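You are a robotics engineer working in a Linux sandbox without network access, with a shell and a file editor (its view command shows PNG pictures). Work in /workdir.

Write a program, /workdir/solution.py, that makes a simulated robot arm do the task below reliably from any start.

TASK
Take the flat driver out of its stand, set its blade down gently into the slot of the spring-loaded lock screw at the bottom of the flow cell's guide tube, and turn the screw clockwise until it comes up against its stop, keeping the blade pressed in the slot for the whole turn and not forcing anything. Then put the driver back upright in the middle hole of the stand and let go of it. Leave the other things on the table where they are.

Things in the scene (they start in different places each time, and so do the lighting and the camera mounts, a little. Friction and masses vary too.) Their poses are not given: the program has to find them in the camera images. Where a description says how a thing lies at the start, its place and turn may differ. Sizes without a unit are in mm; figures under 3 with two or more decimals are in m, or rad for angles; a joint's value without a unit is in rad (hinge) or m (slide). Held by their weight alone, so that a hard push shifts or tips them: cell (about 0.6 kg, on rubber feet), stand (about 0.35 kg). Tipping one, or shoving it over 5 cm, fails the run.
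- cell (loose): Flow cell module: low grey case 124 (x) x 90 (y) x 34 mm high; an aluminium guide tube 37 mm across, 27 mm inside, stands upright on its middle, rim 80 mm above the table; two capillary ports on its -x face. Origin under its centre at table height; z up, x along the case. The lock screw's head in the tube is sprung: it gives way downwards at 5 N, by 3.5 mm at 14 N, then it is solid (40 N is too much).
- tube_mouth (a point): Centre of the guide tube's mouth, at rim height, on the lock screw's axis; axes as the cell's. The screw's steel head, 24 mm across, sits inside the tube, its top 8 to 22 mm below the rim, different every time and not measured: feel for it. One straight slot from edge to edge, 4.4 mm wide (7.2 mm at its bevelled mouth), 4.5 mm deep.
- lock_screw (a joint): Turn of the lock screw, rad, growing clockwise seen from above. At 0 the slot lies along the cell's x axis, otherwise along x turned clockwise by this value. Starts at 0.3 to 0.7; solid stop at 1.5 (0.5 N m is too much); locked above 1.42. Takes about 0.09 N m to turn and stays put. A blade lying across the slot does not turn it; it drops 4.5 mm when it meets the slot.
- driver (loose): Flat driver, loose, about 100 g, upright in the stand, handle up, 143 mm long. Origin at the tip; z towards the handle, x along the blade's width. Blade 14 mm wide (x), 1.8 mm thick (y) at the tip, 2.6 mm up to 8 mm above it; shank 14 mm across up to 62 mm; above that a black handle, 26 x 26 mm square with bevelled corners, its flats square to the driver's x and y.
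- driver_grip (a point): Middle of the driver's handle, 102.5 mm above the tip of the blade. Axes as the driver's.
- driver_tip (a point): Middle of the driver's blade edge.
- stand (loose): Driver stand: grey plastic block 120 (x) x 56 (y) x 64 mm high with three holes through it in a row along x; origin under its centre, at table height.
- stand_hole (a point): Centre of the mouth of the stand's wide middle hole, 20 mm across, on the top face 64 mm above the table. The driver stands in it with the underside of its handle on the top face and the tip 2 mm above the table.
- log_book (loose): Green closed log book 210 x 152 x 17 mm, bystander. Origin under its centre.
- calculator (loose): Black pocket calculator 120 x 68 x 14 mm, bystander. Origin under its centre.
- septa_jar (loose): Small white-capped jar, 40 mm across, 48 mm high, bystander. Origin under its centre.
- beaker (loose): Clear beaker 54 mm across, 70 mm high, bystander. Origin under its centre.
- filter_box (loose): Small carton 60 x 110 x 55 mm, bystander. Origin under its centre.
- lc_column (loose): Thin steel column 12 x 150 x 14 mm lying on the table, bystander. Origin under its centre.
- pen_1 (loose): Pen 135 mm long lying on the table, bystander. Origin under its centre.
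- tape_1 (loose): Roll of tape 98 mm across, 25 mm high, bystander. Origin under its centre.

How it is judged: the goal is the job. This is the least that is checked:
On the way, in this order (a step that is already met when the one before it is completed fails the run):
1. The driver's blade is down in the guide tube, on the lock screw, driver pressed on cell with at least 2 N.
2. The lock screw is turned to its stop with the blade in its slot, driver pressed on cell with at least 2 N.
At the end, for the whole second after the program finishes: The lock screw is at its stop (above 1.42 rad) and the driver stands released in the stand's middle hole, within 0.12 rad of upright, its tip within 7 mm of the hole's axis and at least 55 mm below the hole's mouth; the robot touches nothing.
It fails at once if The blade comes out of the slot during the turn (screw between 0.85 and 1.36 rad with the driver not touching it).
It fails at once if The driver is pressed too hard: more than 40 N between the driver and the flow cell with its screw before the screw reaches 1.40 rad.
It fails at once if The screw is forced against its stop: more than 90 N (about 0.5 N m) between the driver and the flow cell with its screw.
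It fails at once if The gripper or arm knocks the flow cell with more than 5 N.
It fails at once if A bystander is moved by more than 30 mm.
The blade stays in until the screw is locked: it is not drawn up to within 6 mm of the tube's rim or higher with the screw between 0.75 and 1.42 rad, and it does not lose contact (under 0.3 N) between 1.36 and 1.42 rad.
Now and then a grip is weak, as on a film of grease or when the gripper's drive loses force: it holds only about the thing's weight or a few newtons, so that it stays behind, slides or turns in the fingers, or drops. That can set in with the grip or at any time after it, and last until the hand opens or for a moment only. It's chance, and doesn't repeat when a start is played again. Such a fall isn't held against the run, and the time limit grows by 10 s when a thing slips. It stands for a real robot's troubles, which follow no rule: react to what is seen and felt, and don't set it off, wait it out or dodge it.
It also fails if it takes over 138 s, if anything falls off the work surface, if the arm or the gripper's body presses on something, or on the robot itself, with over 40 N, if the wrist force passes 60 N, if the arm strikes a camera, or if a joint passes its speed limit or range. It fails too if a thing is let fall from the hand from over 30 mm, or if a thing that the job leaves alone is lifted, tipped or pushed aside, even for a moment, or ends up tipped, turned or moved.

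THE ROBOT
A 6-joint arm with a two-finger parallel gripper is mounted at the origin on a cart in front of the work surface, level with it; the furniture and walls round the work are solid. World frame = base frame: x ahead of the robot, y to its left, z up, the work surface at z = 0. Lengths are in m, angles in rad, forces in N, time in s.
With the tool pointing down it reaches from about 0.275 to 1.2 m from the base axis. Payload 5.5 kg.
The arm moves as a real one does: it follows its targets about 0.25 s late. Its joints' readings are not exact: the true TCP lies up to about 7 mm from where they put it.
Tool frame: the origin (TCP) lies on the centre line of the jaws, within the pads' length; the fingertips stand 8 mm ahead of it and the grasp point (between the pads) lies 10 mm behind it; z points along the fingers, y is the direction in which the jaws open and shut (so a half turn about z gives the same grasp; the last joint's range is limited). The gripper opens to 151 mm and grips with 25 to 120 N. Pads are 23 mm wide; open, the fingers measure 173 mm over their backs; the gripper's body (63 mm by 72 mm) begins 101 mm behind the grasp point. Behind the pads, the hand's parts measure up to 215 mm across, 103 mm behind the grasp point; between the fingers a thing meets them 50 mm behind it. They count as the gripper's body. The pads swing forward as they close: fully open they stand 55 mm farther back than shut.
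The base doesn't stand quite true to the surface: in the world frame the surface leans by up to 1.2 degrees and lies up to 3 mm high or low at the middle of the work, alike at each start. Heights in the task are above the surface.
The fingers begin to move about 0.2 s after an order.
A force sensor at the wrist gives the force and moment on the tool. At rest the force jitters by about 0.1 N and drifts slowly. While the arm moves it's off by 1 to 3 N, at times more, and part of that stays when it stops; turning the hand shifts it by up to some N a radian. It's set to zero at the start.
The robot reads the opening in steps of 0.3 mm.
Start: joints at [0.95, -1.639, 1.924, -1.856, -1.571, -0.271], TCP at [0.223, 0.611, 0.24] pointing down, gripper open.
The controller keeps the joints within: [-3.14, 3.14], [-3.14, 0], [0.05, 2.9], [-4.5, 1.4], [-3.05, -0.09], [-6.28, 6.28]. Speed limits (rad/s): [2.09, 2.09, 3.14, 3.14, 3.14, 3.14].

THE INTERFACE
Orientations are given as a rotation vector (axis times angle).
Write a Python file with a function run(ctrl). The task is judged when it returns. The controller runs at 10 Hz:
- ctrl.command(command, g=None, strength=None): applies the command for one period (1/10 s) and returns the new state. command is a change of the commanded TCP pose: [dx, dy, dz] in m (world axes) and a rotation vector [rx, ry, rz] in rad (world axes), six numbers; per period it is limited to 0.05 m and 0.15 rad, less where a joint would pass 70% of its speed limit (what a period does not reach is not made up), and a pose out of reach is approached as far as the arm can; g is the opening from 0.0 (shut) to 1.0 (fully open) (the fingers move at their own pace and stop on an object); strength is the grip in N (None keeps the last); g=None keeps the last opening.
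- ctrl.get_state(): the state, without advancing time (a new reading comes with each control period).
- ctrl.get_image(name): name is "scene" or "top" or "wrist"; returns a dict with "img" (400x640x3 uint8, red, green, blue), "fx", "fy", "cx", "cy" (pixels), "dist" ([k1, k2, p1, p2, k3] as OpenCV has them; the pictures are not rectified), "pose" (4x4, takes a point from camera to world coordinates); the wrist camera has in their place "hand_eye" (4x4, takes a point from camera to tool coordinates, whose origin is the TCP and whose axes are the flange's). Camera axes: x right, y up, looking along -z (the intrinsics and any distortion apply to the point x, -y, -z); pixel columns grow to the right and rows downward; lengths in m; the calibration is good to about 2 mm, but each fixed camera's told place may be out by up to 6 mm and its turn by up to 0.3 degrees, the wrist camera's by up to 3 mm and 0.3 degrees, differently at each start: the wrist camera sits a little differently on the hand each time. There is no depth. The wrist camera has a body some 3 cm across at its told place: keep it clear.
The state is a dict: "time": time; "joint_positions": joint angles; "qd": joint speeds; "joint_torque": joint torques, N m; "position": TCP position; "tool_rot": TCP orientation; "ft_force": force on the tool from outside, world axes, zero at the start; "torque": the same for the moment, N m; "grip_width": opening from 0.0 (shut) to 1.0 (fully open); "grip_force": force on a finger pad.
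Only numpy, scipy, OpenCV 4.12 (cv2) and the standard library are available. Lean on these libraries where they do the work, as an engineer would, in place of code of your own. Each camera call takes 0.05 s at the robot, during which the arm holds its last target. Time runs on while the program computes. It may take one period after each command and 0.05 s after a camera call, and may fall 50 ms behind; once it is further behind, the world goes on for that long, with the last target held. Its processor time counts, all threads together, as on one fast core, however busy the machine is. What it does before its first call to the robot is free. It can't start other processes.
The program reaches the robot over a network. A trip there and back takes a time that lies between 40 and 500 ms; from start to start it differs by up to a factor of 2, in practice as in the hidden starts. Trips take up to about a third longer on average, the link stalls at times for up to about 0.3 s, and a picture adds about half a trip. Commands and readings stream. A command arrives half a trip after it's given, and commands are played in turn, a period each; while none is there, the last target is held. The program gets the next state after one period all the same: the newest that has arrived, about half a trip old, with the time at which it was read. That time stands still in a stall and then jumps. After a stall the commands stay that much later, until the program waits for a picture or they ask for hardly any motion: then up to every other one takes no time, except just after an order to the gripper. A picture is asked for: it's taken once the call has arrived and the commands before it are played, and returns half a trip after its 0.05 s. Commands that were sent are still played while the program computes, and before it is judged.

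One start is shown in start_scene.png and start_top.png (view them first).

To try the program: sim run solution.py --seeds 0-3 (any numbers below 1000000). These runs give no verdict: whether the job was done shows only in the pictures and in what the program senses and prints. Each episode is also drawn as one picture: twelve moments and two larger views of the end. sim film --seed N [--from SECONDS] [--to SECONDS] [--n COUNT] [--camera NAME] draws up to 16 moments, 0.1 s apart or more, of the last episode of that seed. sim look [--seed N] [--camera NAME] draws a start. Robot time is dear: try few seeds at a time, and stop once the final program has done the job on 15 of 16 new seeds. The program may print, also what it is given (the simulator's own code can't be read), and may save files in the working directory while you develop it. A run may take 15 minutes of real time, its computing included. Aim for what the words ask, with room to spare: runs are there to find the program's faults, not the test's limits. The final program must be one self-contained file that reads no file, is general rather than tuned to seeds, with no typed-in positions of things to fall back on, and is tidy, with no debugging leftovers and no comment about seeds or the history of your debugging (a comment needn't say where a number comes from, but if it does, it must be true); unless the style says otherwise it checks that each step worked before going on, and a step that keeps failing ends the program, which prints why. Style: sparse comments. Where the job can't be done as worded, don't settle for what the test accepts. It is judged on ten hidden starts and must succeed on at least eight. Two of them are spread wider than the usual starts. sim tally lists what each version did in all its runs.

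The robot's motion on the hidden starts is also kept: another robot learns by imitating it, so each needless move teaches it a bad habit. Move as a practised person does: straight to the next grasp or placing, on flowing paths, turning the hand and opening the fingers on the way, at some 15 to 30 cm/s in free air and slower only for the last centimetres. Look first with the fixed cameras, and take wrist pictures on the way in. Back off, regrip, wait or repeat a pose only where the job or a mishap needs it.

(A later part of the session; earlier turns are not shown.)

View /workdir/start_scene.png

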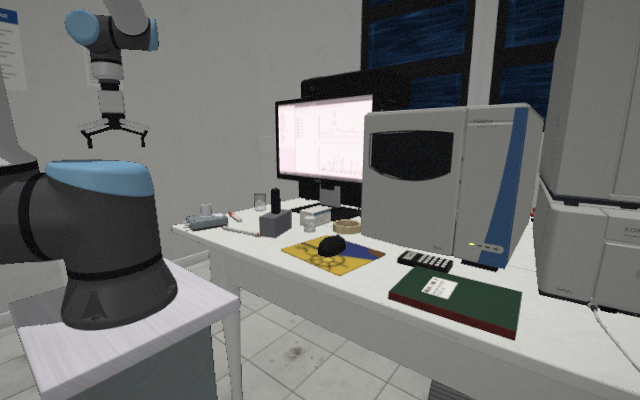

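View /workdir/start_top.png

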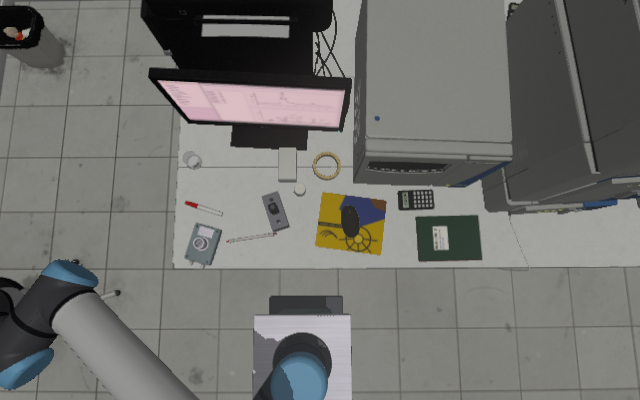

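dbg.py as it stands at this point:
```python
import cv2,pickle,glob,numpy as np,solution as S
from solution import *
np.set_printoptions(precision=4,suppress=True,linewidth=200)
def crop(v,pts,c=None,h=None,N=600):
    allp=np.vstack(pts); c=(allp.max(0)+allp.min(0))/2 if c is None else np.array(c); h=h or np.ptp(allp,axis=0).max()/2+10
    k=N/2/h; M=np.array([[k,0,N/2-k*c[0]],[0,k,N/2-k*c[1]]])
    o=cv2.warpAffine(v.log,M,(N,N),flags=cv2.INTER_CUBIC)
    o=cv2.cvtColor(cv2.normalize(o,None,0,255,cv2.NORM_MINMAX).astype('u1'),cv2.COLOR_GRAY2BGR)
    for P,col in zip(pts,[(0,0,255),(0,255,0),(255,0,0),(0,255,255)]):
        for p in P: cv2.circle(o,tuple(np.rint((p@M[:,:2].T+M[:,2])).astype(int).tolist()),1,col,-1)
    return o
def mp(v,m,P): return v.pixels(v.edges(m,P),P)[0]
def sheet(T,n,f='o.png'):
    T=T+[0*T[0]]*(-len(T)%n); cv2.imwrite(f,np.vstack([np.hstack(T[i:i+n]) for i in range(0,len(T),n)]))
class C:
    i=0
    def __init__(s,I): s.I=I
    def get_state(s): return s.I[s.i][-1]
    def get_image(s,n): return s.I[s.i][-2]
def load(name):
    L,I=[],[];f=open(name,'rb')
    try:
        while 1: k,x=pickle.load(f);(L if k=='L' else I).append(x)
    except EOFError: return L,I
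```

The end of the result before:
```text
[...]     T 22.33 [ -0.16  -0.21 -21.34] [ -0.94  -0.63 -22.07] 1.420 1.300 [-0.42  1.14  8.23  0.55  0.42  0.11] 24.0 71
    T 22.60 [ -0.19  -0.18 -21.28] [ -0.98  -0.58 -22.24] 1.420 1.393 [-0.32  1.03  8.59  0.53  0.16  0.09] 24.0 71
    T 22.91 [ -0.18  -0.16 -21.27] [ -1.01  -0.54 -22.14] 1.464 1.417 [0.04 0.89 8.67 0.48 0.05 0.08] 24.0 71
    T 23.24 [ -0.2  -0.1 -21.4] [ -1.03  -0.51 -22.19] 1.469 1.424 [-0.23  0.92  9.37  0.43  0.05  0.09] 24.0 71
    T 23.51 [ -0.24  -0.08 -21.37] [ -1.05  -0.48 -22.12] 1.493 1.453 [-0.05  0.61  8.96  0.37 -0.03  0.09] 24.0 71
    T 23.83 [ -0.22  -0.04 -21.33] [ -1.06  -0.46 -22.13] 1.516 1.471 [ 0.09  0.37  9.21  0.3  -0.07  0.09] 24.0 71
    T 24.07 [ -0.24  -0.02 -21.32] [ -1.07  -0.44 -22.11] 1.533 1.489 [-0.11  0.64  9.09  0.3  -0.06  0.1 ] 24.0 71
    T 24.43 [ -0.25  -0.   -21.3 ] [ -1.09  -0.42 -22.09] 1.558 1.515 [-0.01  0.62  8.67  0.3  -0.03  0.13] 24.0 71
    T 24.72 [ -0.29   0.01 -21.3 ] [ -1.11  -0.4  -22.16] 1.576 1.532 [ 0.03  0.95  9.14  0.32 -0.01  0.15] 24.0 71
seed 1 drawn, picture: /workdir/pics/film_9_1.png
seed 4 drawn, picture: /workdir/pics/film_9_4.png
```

```bash
cd /workdir; cat > t7.py <<'E'
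from dbg import *
import re,sys
for f in re.findall(r'rec (\S+)',open('last.log').read()):
    L,I=load(f);print(f)
    t=np.array([s['time'] for s,c,g in L]);P=I[0][2]['position']+np.cumsum([c[:3] for s,c,g in L],0)
    for n,im,s in I[1:]:
        k=np.searchsorted(t,s['time']-1e-6)-1
        print('%.2f %.2f'%(t[k],s['time']),(P[k]-s['position'])*1e3,np.abs(s['qd']).max().round(3))
    if '96b0' in f:
        for (s,c,g),p in zip(L,P):
            if 6<s['time']<16 or s['time']>21.5: print('%.2f'%s['time'],(p*1e3).round(1),(s['position']*1e3).round(1),'%.1f %.0f'%(s['grip_width']*151,s['grip_force']),s['ft_force'].round(1),s['torque'][2].round(2))
E
python3 t7.py
```

```text
/workdir/d/r_1799222507_96b0.pkl
3.52 4.08 [ 0.3637 -0.3472 -0.0653] 0.008
6.21 6.73 [-0.0436 -0.2173 -0.0101] 0.015
11.42 11.94 [0.0968 0.2692 0.075 ] 0.003
24.93 25.45 [ 0.0442 -0.2145  0.073 ] 0.003
34.12 34.68 [-0.0262 -0.0246  0.1198] 0.003
6.01 [576.  56. 184.] [580.   89.4 183.5] 60.3 0 [-0.2  0.2  0.6] -0.01
6.11 [576.  56. 184.] [578.6  76.3 183.7] 60.3 0 [-0.1  1.5 -0.2] -0.01
6.21 [576.  56. 184.] [577.5  67.1 183.8] 60.3 0 [-0.4  0.7  0.6] -0.0
6.91 [576.3  55.6 182.4] [576.   56.1 184. ] 60.3 0 [0.4 1.  0. ] -0.01
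7.01 [577.4  54.2 177.7] [576.  56. 184.] 60.3 0 [0.6 0.9 0. ] -0.02
7.12 [579.2  51.9 168.2] [576.  56. 184.] 60.3 0 [0.4 1.1 0.1] -0.02
7.21 [581.2  49.4 155.5] [576.   56.  183.9] 60.3 0 [0.4 0.9 0. ] -0.03
7.33 [582.7  47.6 141.1] [576.3  55.7 182.9] 60.3 0 [-0.1  0.5  0.6] -0.02
7.42 [583.3  46.9 127.5] [577.   55.  180.4] 60.3 0 [-0.1  0.7  0.6] -0.02
7.53 [583.4  46.7 116. ] [578.4  53.3 173.8] 60.3 0 [-0.3  0.5  0.5] -0.02
7.62 [583.4  46.8 107.8] [579.8  51.6 165.6] 60.3 0 [-0.8  0.5  0.1] -0.01
7.72 [583.4  46.8 103.1] [581.1  49.9 155.2] 60.3 0 [0.6 0.2 0.8] -0.01
7.81 [583.4  46.8 101.2] [582.1  48.7 146.2] 60.3 0 [-0.4  1.2  1.5] -0.01
7.92 [583.4  46.8 100.7] [582.9  47.6 133. ] 60.3 0 [-0.2 -0.2  0.7] 0.0
7.98 [583.4  46.8 100.7] [583.1  47.3 126.6] 60.3 0 [0.1 0.7 1. ] -0.02
8.12 [583.4  46.8 100.7] [583.3  47.  114.6] 60.3 0 [ 0.4  1.1 -0.1] -0.01
8.21 [583.4  46.8 100.7] [583.3  46.9 108.8] 60.3 0 [ 0.2  1.6 -1.1] -0.02
8.31 [583.4  46.8 100.7] [583.3  46.8 104.9] 60.3 0 [-0.4  1.   0.1] -0.01
8.41 [583.4  46.8 100.7] [583.3  46.8 102.7] 60.3 0 [0.3 0.6 0.2] -0.01
8.51 [583.4  46.8 100.7] [583.4  46.8 101.6] 60.3 0 [0.1 0.7 0.1] -0.01
8.62 [583.4  46.8 100.7] [583.4  46.8 101.1] 47.5 0 [0.1 0.8 0. ] -0.01
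8.71 [583.4  46.8 100.7] [583.4  46.8 100.9] 34.1 0 [-0.1  0.7  0.1] -0.01
8.83 [583.4  46.8 100.7] [583.8  46.7 101.1] 24.0 69 [-1.   0.6  5.7] -0.01
8.92 [583.4  46.8 102.3] [583.8  46.7 101.1] 24.0 70 [-1.3  0.7  6. ] -0.02
9.03 [583.4  46.8 107.3] [583.8  46.7 101.1] 24.0 70 [-1.3  0.7  6.2] -0.01
9.12 [583.4  46.7 117.3] [583.8  46.7 101.1] 24.0 70 [-1.4  0.7  6.4] -0.02
9.22 [583.4  46.7 130.7] [583.8  46.7 101.1] 24.0 70 [-1.3  0.7  6.4] -0.01
9.30 [583.4  46.7 145.7] [583.7  46.7 101.2] 24.0 70 [0.3 0.6 1.7] -0.02
9.40 [583.4  46.6 160.7] [583.3  46.8 102. ] 24.0 70 [-0.4  1.1 -1.7] -0.02
9.48 [583.4  46.6 175.7] [583.2  46.8 104.4] 24.0 70 [ 0.1  0.9 -2. ] -0.01
9.63 [583.3  46.5 190.7] [583.2  46.8 114.5] 24.0 70 [-0.6  0.5 -1.6] -0.0
9.73 [583.6  48.9 204.1] [583.4  46.7 125.2] 24.0 70 [ 0.6  0.7 -1.2] -0.02
9.82 [584.4  56.4 214. ] [583.5  46.7 136.8] 24.0 70 [ 1.   1.1 -0.6] -0.01
9.93 [586.1  71.8 218.7] [583.7  46.6 150.7] 24.0 70 [-0.2  0.8 -1.7] -0.01
9.94 [588.5  93.1 219.5] [583.7  46.6 153. ] 24.0 70 [ 0.1  0.5 -2. ] -0.01
10.12 [591.2 117.5 218.2] [583.8  46.9 178.3] 24.0 70 [ 0.5 -0.1 -0. ] -0.01
10.20 [594.  142.3 216.6] [584.1  48.5 189.7] 24.0 70 [0.4 0.7 0.4] -0.03
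10.32 [596.8 167.1 215. ] [584.9  55.5 203.8] 24.0 70 [ 1.  -1.6  0.2] -0.01
10.40 [599.5 191.9 213.5] [585.8  63.5 209.7] 24.0 70 [ 0.6 -0.6 -0.8] -0.01
10.51 [602.3 216.7 211.9] [587.8  80.3 214.7] 24.0 70 [ 1.3 -1.5 -1.2] -0.01
10.61 [604.9 240.5 210.4] [590.2 100.1 216.4] 24.0 70 [ 1.6 -0.3 -1.6] -0.02
10.73 [607.1 260.5 209.1] [593.4 128.1 216.4] 24.0 70 [-0.5  0.1 -1.6] -0.02
10.78 [608.6 274.  208.3] [594.8 139.8 216. ] 24.0 70 [ 0.4  2.9 -1.6] -0.02
10.92 [609.3 280.3 207.9] [598.4 172.  214.5] 24.0 70 [0.9 1.5 0.1] -0.02
11.01 [609.5 282.  207.8] [600.9 194.3 213.3] 24.0 70 [-0.5  0.3 -1.1] -0.01
11.11 [609.5 282.  207.8] [603.5 217.9 211.9] 24.0 70 [-0.5  0.7 -0.3] -0.01
11.21 [609.5 282.  207.8] [605.7 239.1 210.5] 24.0 70 [ 0.1  1.3 -0.4] -0.0
11.32 [609.5 282.  207.8] [607.4 257.3 209.4] 24.0 70 [ 0.1  4.3 -0.6] -0.03
11.42 [609.5 282.  207.8] [608.4 268.6 208.6] 24.0 70 [ 0.9  1.9 -2. ] -0.02
12.00 [609.4 282.2 206.7] [609.4 281.8 207.7] 24.0 70 [ 0.3  0.1 -1.4] -0.01
12.10 [609.1 282.8 203.4] [609.5 281.9 207.7] 24.0 70 [ 0.2  0.4 -1.4] -0.01
12.21 [608.6 283.8 197.4] [609.5 282.  207.7] 24.0 70 [ 0.1  0.5 -1.2] -0.01
12.34 [608.1 284.8 190.1] [609.5 282.  207.6] 24.0 70 [ 0.2  0.2 -1.3] -0.01
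12.43 [607.8 285.5 183.6] [609.4 282.1 207.3] 24.0 70 [ 0.1  0.  -0.7] -0.01
12.54 [607.6 285.8 179. ] [609.4 282.4 205.6] 24.0 70 [-0.2  0.6 -0.1] -0.01
12.64 [607.6 285.9 176.4] [609.1 283.  202.3] 24.0 70 [0.1 1.  0. ] -0.01
12.74 [607.6 285.9 175.2] [608.7 283.7 197.3] 24.0 70 [-0.6  0.1  0.3] -0.02
12.82 [607.6 285.9 174.9] [608.4 284.4 192.5] 24.0 70 [ 0.1  0.8 -0.7] -0.01
12.93 [607.6 285.9 174.9] [608.  285.  186.9] 24.0 70 [ 1.1  0.9 -0.4] -0.02
13.01 [607.6 285.9 174.9] [607.8 285.4 182.9] 24.0 70 [ 0.2 -0.2 -0.5] -0.01
13.12 [607.6 285.9 174.9] [607.6 285.6 179. ] 24.0 70 [ 0.3  1.3 -0.8] -0.01
13.24 [607.6 285.9 174.9] [607.5 285.8 176.8] 24.0 70 [ 0.4  0.9 -0.9] -0.02
13.33 [607.6 285.9 173.9] [607.5 285.8 175.8] 24.0 70 [ 0.4  1.1 -0.9] -0.01
13.43 [607.6 286.  172.9] [607.5 285.9 175.3] 24.0 70 [ 0.2  0.9 -0.7] -0.02
13.50 [607.6 286.  172.3] [607.5 285.9 175.1] 24.0 70 [ 0.1  0.9 -0.6] -0.02
13.55 [607.6 286.  172.1] [607.5 285.9 175. ] 24.0 70 [ 0.3  1.  -0.6] -0.02
13.73 [607.6 286.  172. ] [607.5 285.9 174.6] 24.0 70 [ 0.3  1.  -0.7] -0.02
13.82 [607.6 286.  171.6] [607.5 285.9 174.1] 24.0 70 [ 0.7  1.  -1.3] -0.02
13.94 [607.6 286.  171.1] [607.5 286.  173.3] 24.0 70 [ 0.2  1.1 -1.3] -0.02
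14.04 [607.6 286.  170.3] [607.5 285.9 172.7] 24.0 70 [ 0.3  0.9 -0.9] -0.02
14.12 [607.6 286.1 169.7] [607.5 286.  172.4] 24.0 70 [ 0.3  1.1 -1. ] -0.02
14.23 [607.6 286.1 169.4] [607.5 286.  172. ] 24.0 70 [ 0.3  1.1 -0.7] -0.02
14.32 [607.6 286.1 169. ] [607.5 286.  171.7] 24.0 70 [ 0.   1.1 -0.8] -0.02
14.43 [607.6 286.1 168.7] [607.5 286.  171.2] 24.0 70 [ 0.2  1.  -1.1] -0.01
14.51 [607.5 286.1 168.2] [607.5 286.  170.7] 24.0 70 [-0.1  1.3 -1.3] -0.01
14.57 [607.5 286.1 167.7] [607.5 286.  170.3] 24.0 70 [-0.2  1.1 -1.2] -0.02
14.69 [607.5 286.1 167.3] [607.5 286.  169.7] 24.0 70 [ 0.2  1.  -1.1] -0.02
14.81 [607.5 286.1 166.7] [607.5 286.1 169.3] 24.0 70 [ 0.2  1.  -1.2] -0.01
14.88 [607.5 286.1 166.3] [607.5 286.1 169. ] 24.0 70 [ 0.2  1.1 -0.8] -0.02
14.97 [607.5 286.1 166. ] [607.5 286.1 168.6] 24.0 70 [ 0.1  1.  -0.8] -0.02
15.07 [607.5 286.1 165.6] [607.5 286.1 168.1] 24.0 70 [ 0.2  0.4 -0.3] -0.01
15.22 [607.5 286.1 165.1] [607.6 286.  167.6] 24.0 70 [-0.1 -1.   0.8] 0.01
15.33 [607.5 286.1 164.6] [607.6 285.9 167.1] 24.0 70 [ 0.  -2.2 -0. ] 0.02
15.43 [607.5 286.1 164.1] [607.5 285.8 166.5] 24.0 70 [ 0.  -2.7  0.8] 0.03
15.53 [607.5 286.1 163.6] [607.6 285.7 166.2] 24.0 70 [ 0.  -2.9  0.5] 0.04
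15.61 [607.5 286.  163.2] [607.6 285.8 165.9] 24.0 70 [-0.  -3.3  0.5] 0.04
15.72 [607.5 286.  162.9] [607.6 285.7 165.4] 24.0 70 [-0.1 -3.5  0.5] 0.04
15.82 [607.5 285.9 162.4] [607.6 285.7 164.9] 24.0 70 [-0.2 -3.7  0.6] 0.05
15.93 [607.5 285.9 161.9] [607.6 285.6 164.5] 24.0 70 [-0.5 -4.1  2.5] 0.05
21.54 [605.5 283.5 161.6] [606.1 283.7 162.3] 24.0 71 [-1.8  0.6  8.6] 0.18
21.60 [605.5 283.5 161.7] [606.1 283.7 162.3] 24.0 71 [-1.9  0.3  8.6] 0.18
21.73 [605.5 283.5 161.7] [606.1 283.7 162.3] 24.0 71 [-1.7  0.2  9. ] 0.19
21.82 [605.4 283.4 161.7] [606.  283.7 162.3] 24.0 71 [-1.3  0.8  8.9] 0.19
21.92 [605.4 283.4 161.8] [606.  283.7 162.3] 24.0 71 [-1.9  0.6  8.8] 0.21
21.99 [605.4 283.4 161.8] [606.  283.7 162.3] 24.0 71 [-1.8  0.4  8.5] 0.21
22.12 [605.4 283.4 161.8] [606.  283.7 162.3] 24.0 71 [-1.3  0.8  8.1] 0.22
22.24 [605.4 283.4 161.8] [605.9 283.7 162.4] 24.0 71 [-1.   0.8  8.4] 0.22
22.28 [605.4 283.4 161.8] [605.9 283.6 162.4] 24.0 71 [-1.1  0.6  8.6] 0.23
22.38 [605.4 283.4 161.8] [605.9 283.7 162.4] 24.0 71 [-1.3  0.6  8.4] 0.24
22.54 [605.4 283.4 161.8] [605.9 283.7 162.5] 24.0 71 [-1.1  0.9  8.4] 0.24
22.63 [605.4 283.4 161.8] [605.9 283.6 162.5] 24.0 71 [-1.4  0.5  8.5] 0.21
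22.73 [605.4 283.4 161.8] [605.9 283.6 162.5] 24.0 71 [-0.8  0.1  8.1] 0.16
22.83 [605.5 283.4 163.5] [605.9 283.6 162.5] 24.0 71 [-0.4  0.8  8.5] 0.1
22.93 [605.5 283.3 168.5] [606.  283.6 162.5] 24.0 71 [-0.1  0.9  8.4] 0.06
22.97 [605.6 283.2 178.5] [606.  283.6 162.5] 24.0 71 [0.2 0.8 8.4] 0.05
23.05 [605.6 282.3 191.3] [606.  283.5 162.5] 24.0 71 [-0.2  0.6  7.3] 0.02
23.23 [605.3 277.9 203.3] [606.  283.5 162.8] 24.0 71 [0.8 0.2 6.7] -0.01
23.34 [604.3 267.4 210.9] [605.9 283.4 164.5] 24.0 70 [ 0.2  0.3 -0.2] -0.01
23.43 [602.6 249.5 213.1] [605.4 283.3 167.7] 24.0 70 [ 0.5  1.1 -2. ] -0.01
23.53 [600.4 226.7 211.9] [605.4 283.  174.8] 24.0 70 [ 0.4  0.6 -2.2] -0.0
23.63 [597.9 202.  209.3] [605.5 281.8 184.5] 24.0 70 [-0.5  0.5 -1.6] -0.01
23.70 [595.5 177.3 206.7] [605.5 279.6 191.3] 24.0 70 [ 0.7  1.5 -1.4] -0.02
23.83 [593.  152.5 204. ] [604.8 269.7 202.8] 24.0 70 [ 0.8  1.2 -0.6] -0.02
23.93 [590.6 127.8 201.4] [603.7 256.  207.7] 24.0 70 [ 0.8  1.2 -0.6] -0.01
24.00 [588.1 103.  198.7] [602.6 244.2 209.2] 24.0 70 [ 1.1  3.2 -0.7] -0.01
24.09 [585.9  80.4 196.3] [601.  225.5 209.4] 24.0 70 [-0.4  1.6 -0.7] -0.01
24.23 [584.1  62.7 194.4] [598.  193.1 207.6] 24.0 70 [-0.2  1.1 -0.7] -0.01
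24.33 [583.1  52.5 193.3] [595.7 169.1 205.5] 24.0 70 [ 1.  -2.1 -0.7] -0.01
24.43 [582.7  48.5 192.9] [593.6 146.8 203.3] 24.0 70 [ 1.2 -0.7 -1.4] -0.01
24.53 [582.6  47.9 192.8] [591.  120.7 200.6] 24.0 70 [ 1.1  0.5 -2.6] -0.0
24.58 [582.6  47.9 192.8] [589.9 109.1 199.4] 24.0 70 [-0.1  0.4 -1.6] -0.01
24.68 [582.6  47.9 192.8] [587.6  88.2 197.1] 24.0 70 [ 0.7  0.4 -1.4] -0.01
24.84 [582.6  47.9 192.8] [584.8  64.8 194.5] 24.0 70 [-0.2 -0.3 -1.5] -0.01
24.93 [582.6  47.9 192.8] [583.8  57.1 193.7] 24.0 70 [ 0.7 -0.  -1.4] -0.01
25.52 [582.6  48.  191.7] [582.6  48.  192.7] 24.0 70 [ 0.5  0.8 -1. ] -0.02
25.65 [582.7  48.2 188.6] [582.6  48.  192.7] 24.0 70 [ 0.5  0.9 -0.9] -0.01
25.74 [582.7  48.6 182.9] [582.6  47.9 192.7] 24.0 70 [ 0.5  0.7 -0.9] -0.02
25.84 [582.7  49.  176.5] [582.6  47.9 192.6] 24.0 70 [ 0.6  0.9 -0.8] -0.01
25.93 [582.7  49.2 171.2] [582.6  48.  192. ] 24.0 70 [ 0.7  1.1 -0.7] -0.0
26.01 [582.7  49.3 168.1] [582.6  48.1 190.8] 24.0 70 [ 0.5  0.5 -0.4] -0.01
26.12 [582.7  49.3 166.8] [582.7  48.3 187.2] 24.0 70 [ 0.2  0.5 -1.2] -0.0
26.24 [582.7  49.3 166.4] [582.7  48.6 181.7] 24.0 70 [ 1.1  0.3 -1.3] -0.02
26.34 [582.8  49.3 166.4] [582.6  48.9 177. ] 24.0 70 [ 0.8  0.8 -1.5] -0.02
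26.43 [582.8  49.3 166.4] [582.7  49.1 173.4] 24.0 70 [ 0.2 -0.  -1.7] -0.0
26.53 [582.8  49.3 166.4] [582.6  49.2 170.4] 24.0 70 [-0.  -0.2 -1.6] -0.01
26.64 [582.8  49.3 166.4] [582.6  49.3 168.3] 24.0 70 [ 0.4  0.4 -0.8] -0.01
26.75 [582.8  49.3 165.4] [582.6  49.3 167.2] 24.0 70 [ 0.1  0.2 -0.9] -0.0
26.80 [582.7  49.3 164.4] [582.6  49.3 167. ] 24.0 70 [ 0.1  0.  -0.7] -0.0
26.93 [582.7  49.2 164. ] [582.6  49.3 166.6] 24.0 70 [ 0.3  0.3 -0.7] -0.0
27.05 [582.7  49.2 163.6] [582.7  49.3 166.4] 24.0 70 [ 0.2  0.4 -0.6] -0.01
27.14 [582.7  49.2 163.4] [582.7  49.3 166.1] 24.0 70 [ 0.3  0.1 -0.9] -0.01
27.23 [582.7  49.2 163.1] [582.7  49.3 165.6] 24.0 70 [ 0.4  0.2 -0.8] -0.01
27.32 [582.7  49.2 162.6] [582.7  49.3 165. ] 24.0 70 [ 0.4  0.2 -1.1] -0.01
27.38 [582.7  49.2 162. ] [582.7  49.3 164.7] 24.0 70 [ 0.2  0.4 -1. ] -0.0
27.55 [582.7  49.2 161.7] [582.7  49.3 163.8] 24.0 70 [ 0.3  0.2 -1.1] 0.0
27.65 [582.7  49.2 160.8] [582.7  49.2 163.5] 24.0 70 [ 0.2  0.2 -1.2] -0.01
27.73 [582.7  49.2 160.5] [582.7  49.3 163.2] 24.0 70 [ 0.3  0.5 -1.1] -0.0
27.85 [582.7  49.2 160.2] [582.7  49.2 162.7] 24.0 70 [ 0.2  0.6 -0.9] -0.0
27.94 [582.7  49.2 159.7] [582.7  49.3 162.3] 24.0 70 [ 0.3  0.6 -0.9] -0.0
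28.04 [582.7  49.2 159.3] [582.7  49.2 161.8] 24.0 70 [ 0.5  0.6 -1. ] -0.01
28.12 [582.7  49.2 158.8] [582.7  49.2 161.3] 24.0 70 [ 0.6  0.5 -0.9] -0.01
28.24 [582.7  49.2 157.7] [582.7  49.2 160.8] 24.0 70 [ 0.7  0.4 -1.1] -0.01
28.35 [582.7  49.2 154.3] [582.6  49.3 160.3] 24.0 70 [ 0.8  0.3 -1.1] -0.01
28.44 [582.7  49.2 147.7] [582.7  49.2 159.9] 24.0 70 [ 0.7  0.1 -1.1] -0.01
28.51 [582.7  49.3 138.8] [582.7  49.2 159.6] 24.0 70 [ 0.9  0.2 -0.7] -0.01
28.61 [582.7  49.3 129.2] [582.7  49.2 159.1] 24.0 70 [ 0.6  0.  -0.9] -0.02
28.73 [582.8  49.3 120.4] [582.7  49.2 157.6] 24.0 70 [ 0.2  0.5 -0.8] -0.01
28.81 [582.8  49.3 113.6] [582.8  49.2 155.7] 24.0 70 [ 1.   0.6 -0.5] -0.01
28.93 [582.8  49.3 109. ] [582.8  49.2 150.4] 24.0 70 [-0.1  0.6 -0.4] -0.01
29.05 [582.8  49.3 106.5] [582.9  49.3 141.6] 24.0 70 [ 1.2  0.9 -1.3] -0.01
29.13 [582.8  49.4 105.6] [582.8  49.3 134.9] 24.0 70 [ 0.5  0.4 -1. ] -0.01
29.24 [582.8  49.4 105.4] [582.8  49.3 126.1] 24.0 70 [-0.4  1.  -1.7] -0.01
29.34 [582.8  49.4 105.4] [582.7  49.3 119.1] 24.0 70 [-0.2 -0.  -1.2] -0.0
29.43 [582.8  49.3 105.4] [582.7  49.3 114.4] 24.0 70 [ 0.1  0.8 -1.2] -0.0
29.52 [582.7  49.3 105.4] [582.6  49.4 110.6] 24.0 70 [ 0.5  0.8 -1.6] -0.02
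29.63 [582.7  49.3 105.4] [582.6  49.4 107.8] 24.0 70 [ 0.9  0.2 -1.1] -0.01
29.72 [582.7  49.3 105.4] [582.6  49.4 106.7] 24.0 70 [ 0.5  0.4 -0.8] -0.01
29.82 [582.8  49.3 105.2] [582.7  49.4 106. ] 24.0 70 [ 0.2  0.3 -1.2] -0.0
29.93 [582.8  49.3 104.5] [582.7  49.4 105.6] 24.0 70 [ 0.3  0.2 -1.1] -0.01
30.05 [582.7  49.3 104.1] [582.7  49.4 105.4] 24.0 70 [ 0.1  0.2 -0.8] -0.0
30.14 [582.7  49.3 104. ] [582.7  49.4 105.4] 24.0 70 [ 0.1  0.3 -0.9] -0.0
30.23 [582.7  49.3 103.9] [582.7  49.4 105.3] 24.0 70 [ 0.2  0.4 -0.9] 0.0
30.27 [582.7  49.3 103.8] [582.7  49.4 105.3] 24.0 70 [ 0.2  0.3 -0.9] -0.01
30.43 [582.7  49.3 103.8] [582.7  49.4 104.8] 24.0 70 [ 0.7  0.4 -1.1] -0.01
30.54 [582.7  49.3 103.3] [582.6  49.4 104.3] 24.0 70 [ 0.4  0.6 -1. ] -0.01
30.58 [582.7  49.3 102.8] [582.7  49.4 104.2] 24.0 70 [ 0.6  0.7 -0.8] -0.01
30.66 [582.7  49.3 102.7] [582.6  49.4 104. ] 24.0 70 [ 0.4  0.7 -1. ] -0.0
30.83 [582.7  49.3 102.5] [582.7  49.3 103.8] 24.0 70 [ 0.5  0.6 -0.9] -0.01
30.94 [582.7  49.3 102.3] [582.7  49.3 103.6] 24.0 70 [ 0.5  0.7 -1.3] -0.01
31.04 [582.7  49.3 102.1] [582.7  49.4 103.3] 24.0 70 [ 0.3  0.6 -1.1] -0.0
31.13 [582.7  49.3 101.8] [582.6  49.3 103.1] 24.0 70 [ 0.5  0.7 -1.1] -0.01
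31.23 [582.7  49.3 101.6] [582.6  49.4 102.8] 24.0 70 [ 0.2  0.7 -1. ] -0.0
31.32 [582.7  49.3 101.3] [582.7  49.3 102.6] 24.0 70 [ 0.3  0.7 -0.9] -0.0
31.43 [582.7  49.3 101.1] [582.7  49.3 102.4] 24.0 70 [ 0.3  0.4 -0.7] -0.0
31.55 [582.7  49.3 100.9] [582.7  49.3 102.1] 24.0 70 [ 0.3  0.3 -0.9] -0.01
31.62 [582.7  49.3 100.6] [582.7  49.3 102. ] 24.0 70 [ 0.1  0.5 -1. ] -0.0
31.68 [582.7  49.3 100.5] [582.6  49.3 101.8] 24.0 70 [ 0.1  0.4 -1.1] -0.01
31.80 [582.7  49.3 100.3] [582.6  49.4 101.5] 24.0 70 [-0.   0.5 -1. ] 0.0
31.95 [582.7  49.3 100. ] [582.7  49.3 101.3] 24.0 71 [-0.8  0.7  2.1] 0.0
32.03 [582.7  49.3  99.8] [582.9  49.3 101.2] 24.0 71 [-1.4  0.6  4.5] 0.01
32.13 [582.7  49.3  99.8] [583.   49.3 101.2] 24.0 71 [-1.9  0.6  7. ] 0.02
32.23 [582.7  49.3  99.8] [583.1  49.2 101.1] 24.0 71 [-2.5  0.5  9.1] 0.02
32.34 [582.7  49.3  99.8] [583.3  49.2 101.1] 24.0 72 [-3.2  0.7 12.3] 0.03
32.45 [582.7  49.3  99.8] [583.4  49.2 101. ] 24.0 72 [-3.9  0.9 15.2] 0.04
32.54 [582.7  49.3  99.8] [583.5  49.1 101. ] 24.0 72 [-4.2  0.9 17. ] 0.03
32.58 [582.7  49.3  99.8] [583.6  49.1 101. ] 24.6 49 [1.1 1.3 5.4] -0.01
32.75 [582.7  49.3  99.8] [582.7  49.3  99.8] 50.3 0 [-0.2  0.3  0.6] -0.0
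32.80 [582.7  49.3  99.8] [582.7  49.3  99.8] 58.4 0 [-0.   0.5  0.6] -0.01
32.95 [582.7  49.3 102. ] [582.7  49.3  99.8] 60.3 0 [-0.1  0.5  0.5] -0.01
33.02 [582.8  49.2 108.6] [582.7  49.3  99.8] 60.3 0 [0.  0.3 0.5] 0.0
33.12 [582.8  49.  122. ] [582.7  49.3  99.8] 60.3 0 [-0.1  0.5  0.4] -0.0
33.25 [582.9  48.7 139.8] [582.7  49.3  99.8] 60.3 0 [0.  0.3 0.5] -0.0
33.35 [583.   48.4 158.1] [582.6  49.3 100.3] 60.3 0 [-0.1  0.3 -0.2] 0.0
33.42 [583.1  48.2 172.5] [582.6  49.3 101.8] 60.3 0 [-0.2  0.7 -0.5] -0.0
33.48 [583.1  48.  180.9] [582.6  49.3 104. ] 60.3 0 [-0.4  0.7 -0.9] 0.0
33.62 [583.1  48.  184.2] [582.7  49.1 115.4] 60.3 0 [ 0.1  1.1 -0.4] -0.01
33.72 [583.1  48.  184.8] [583.   48.8 127.3] 60.3 0 [0.2 1.2 0.1] 0.0
33.84 [583.1  48.  184.8] [583.4  48.5 146.1] 60.3 0 [0.6 1.  0.6] 0.0
33.92 [583.1  48.  184.8] [583.6  48.3 157.9] 60.3 0 [-0.8  0.1  1. ] -0.0
34.02 [583.1  48.  184.8] [583.7  48.1 169.2] 60.3 0 [-0.  -0.9  0.2] -0.02
34.12 [583.1  48.  184.8] [583.5  48.  176.6] 60.3 0 [ 0.5 -0.1  0.2] -0.01
/workdir/d/r_1799222508_1f40.pkl
2.89 3.58 [ 0.5051 -0.554  -0.0995] 0.01
6.28 7.03 [ 0.0353 -0.0809  0.0236] 0.01
11.73 12.54 [-0.0103  0.2078  0.1044] 0.007
25.74 26.37 [ 0.1843 -0.2558  0.0905] 0.005
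36.23 36.96 [-0.0295  0.0195  0.1019] 0.002
/workdir/d/r_1799222507_9858.pkl
3.18 3.72 [ 0.5608 -1.1778 -0.146 ] 0.023
6.51 7.05 [ 0.0272 -0.0578  0.0186] 0.01
11.69 12.22 [0.0708 0.1264 0.1044] 0.008
25.05 25.61 [ 0.1222 -0.3573  0.0508] 0.005
33.43 34.08 [ 0.0012 -0.0065  0.1033] 0.002
/workdir/d/r_1799222507_8db0.pkl
3.51 3.97 [ 2.4976 -3.6614 -0.5216] 0.053
6.81 7.48 [-0.0379 -0.0505 -0.013 ] 0.006
12.59 13.24 [0.1019 0.0765 0.0744] 0.006
27.38 27.99 [-0.1372 -0.4587 -0.0202] 0.008
37.62 38.21 [-0.048   0.0205  0.3063] 0.007
```

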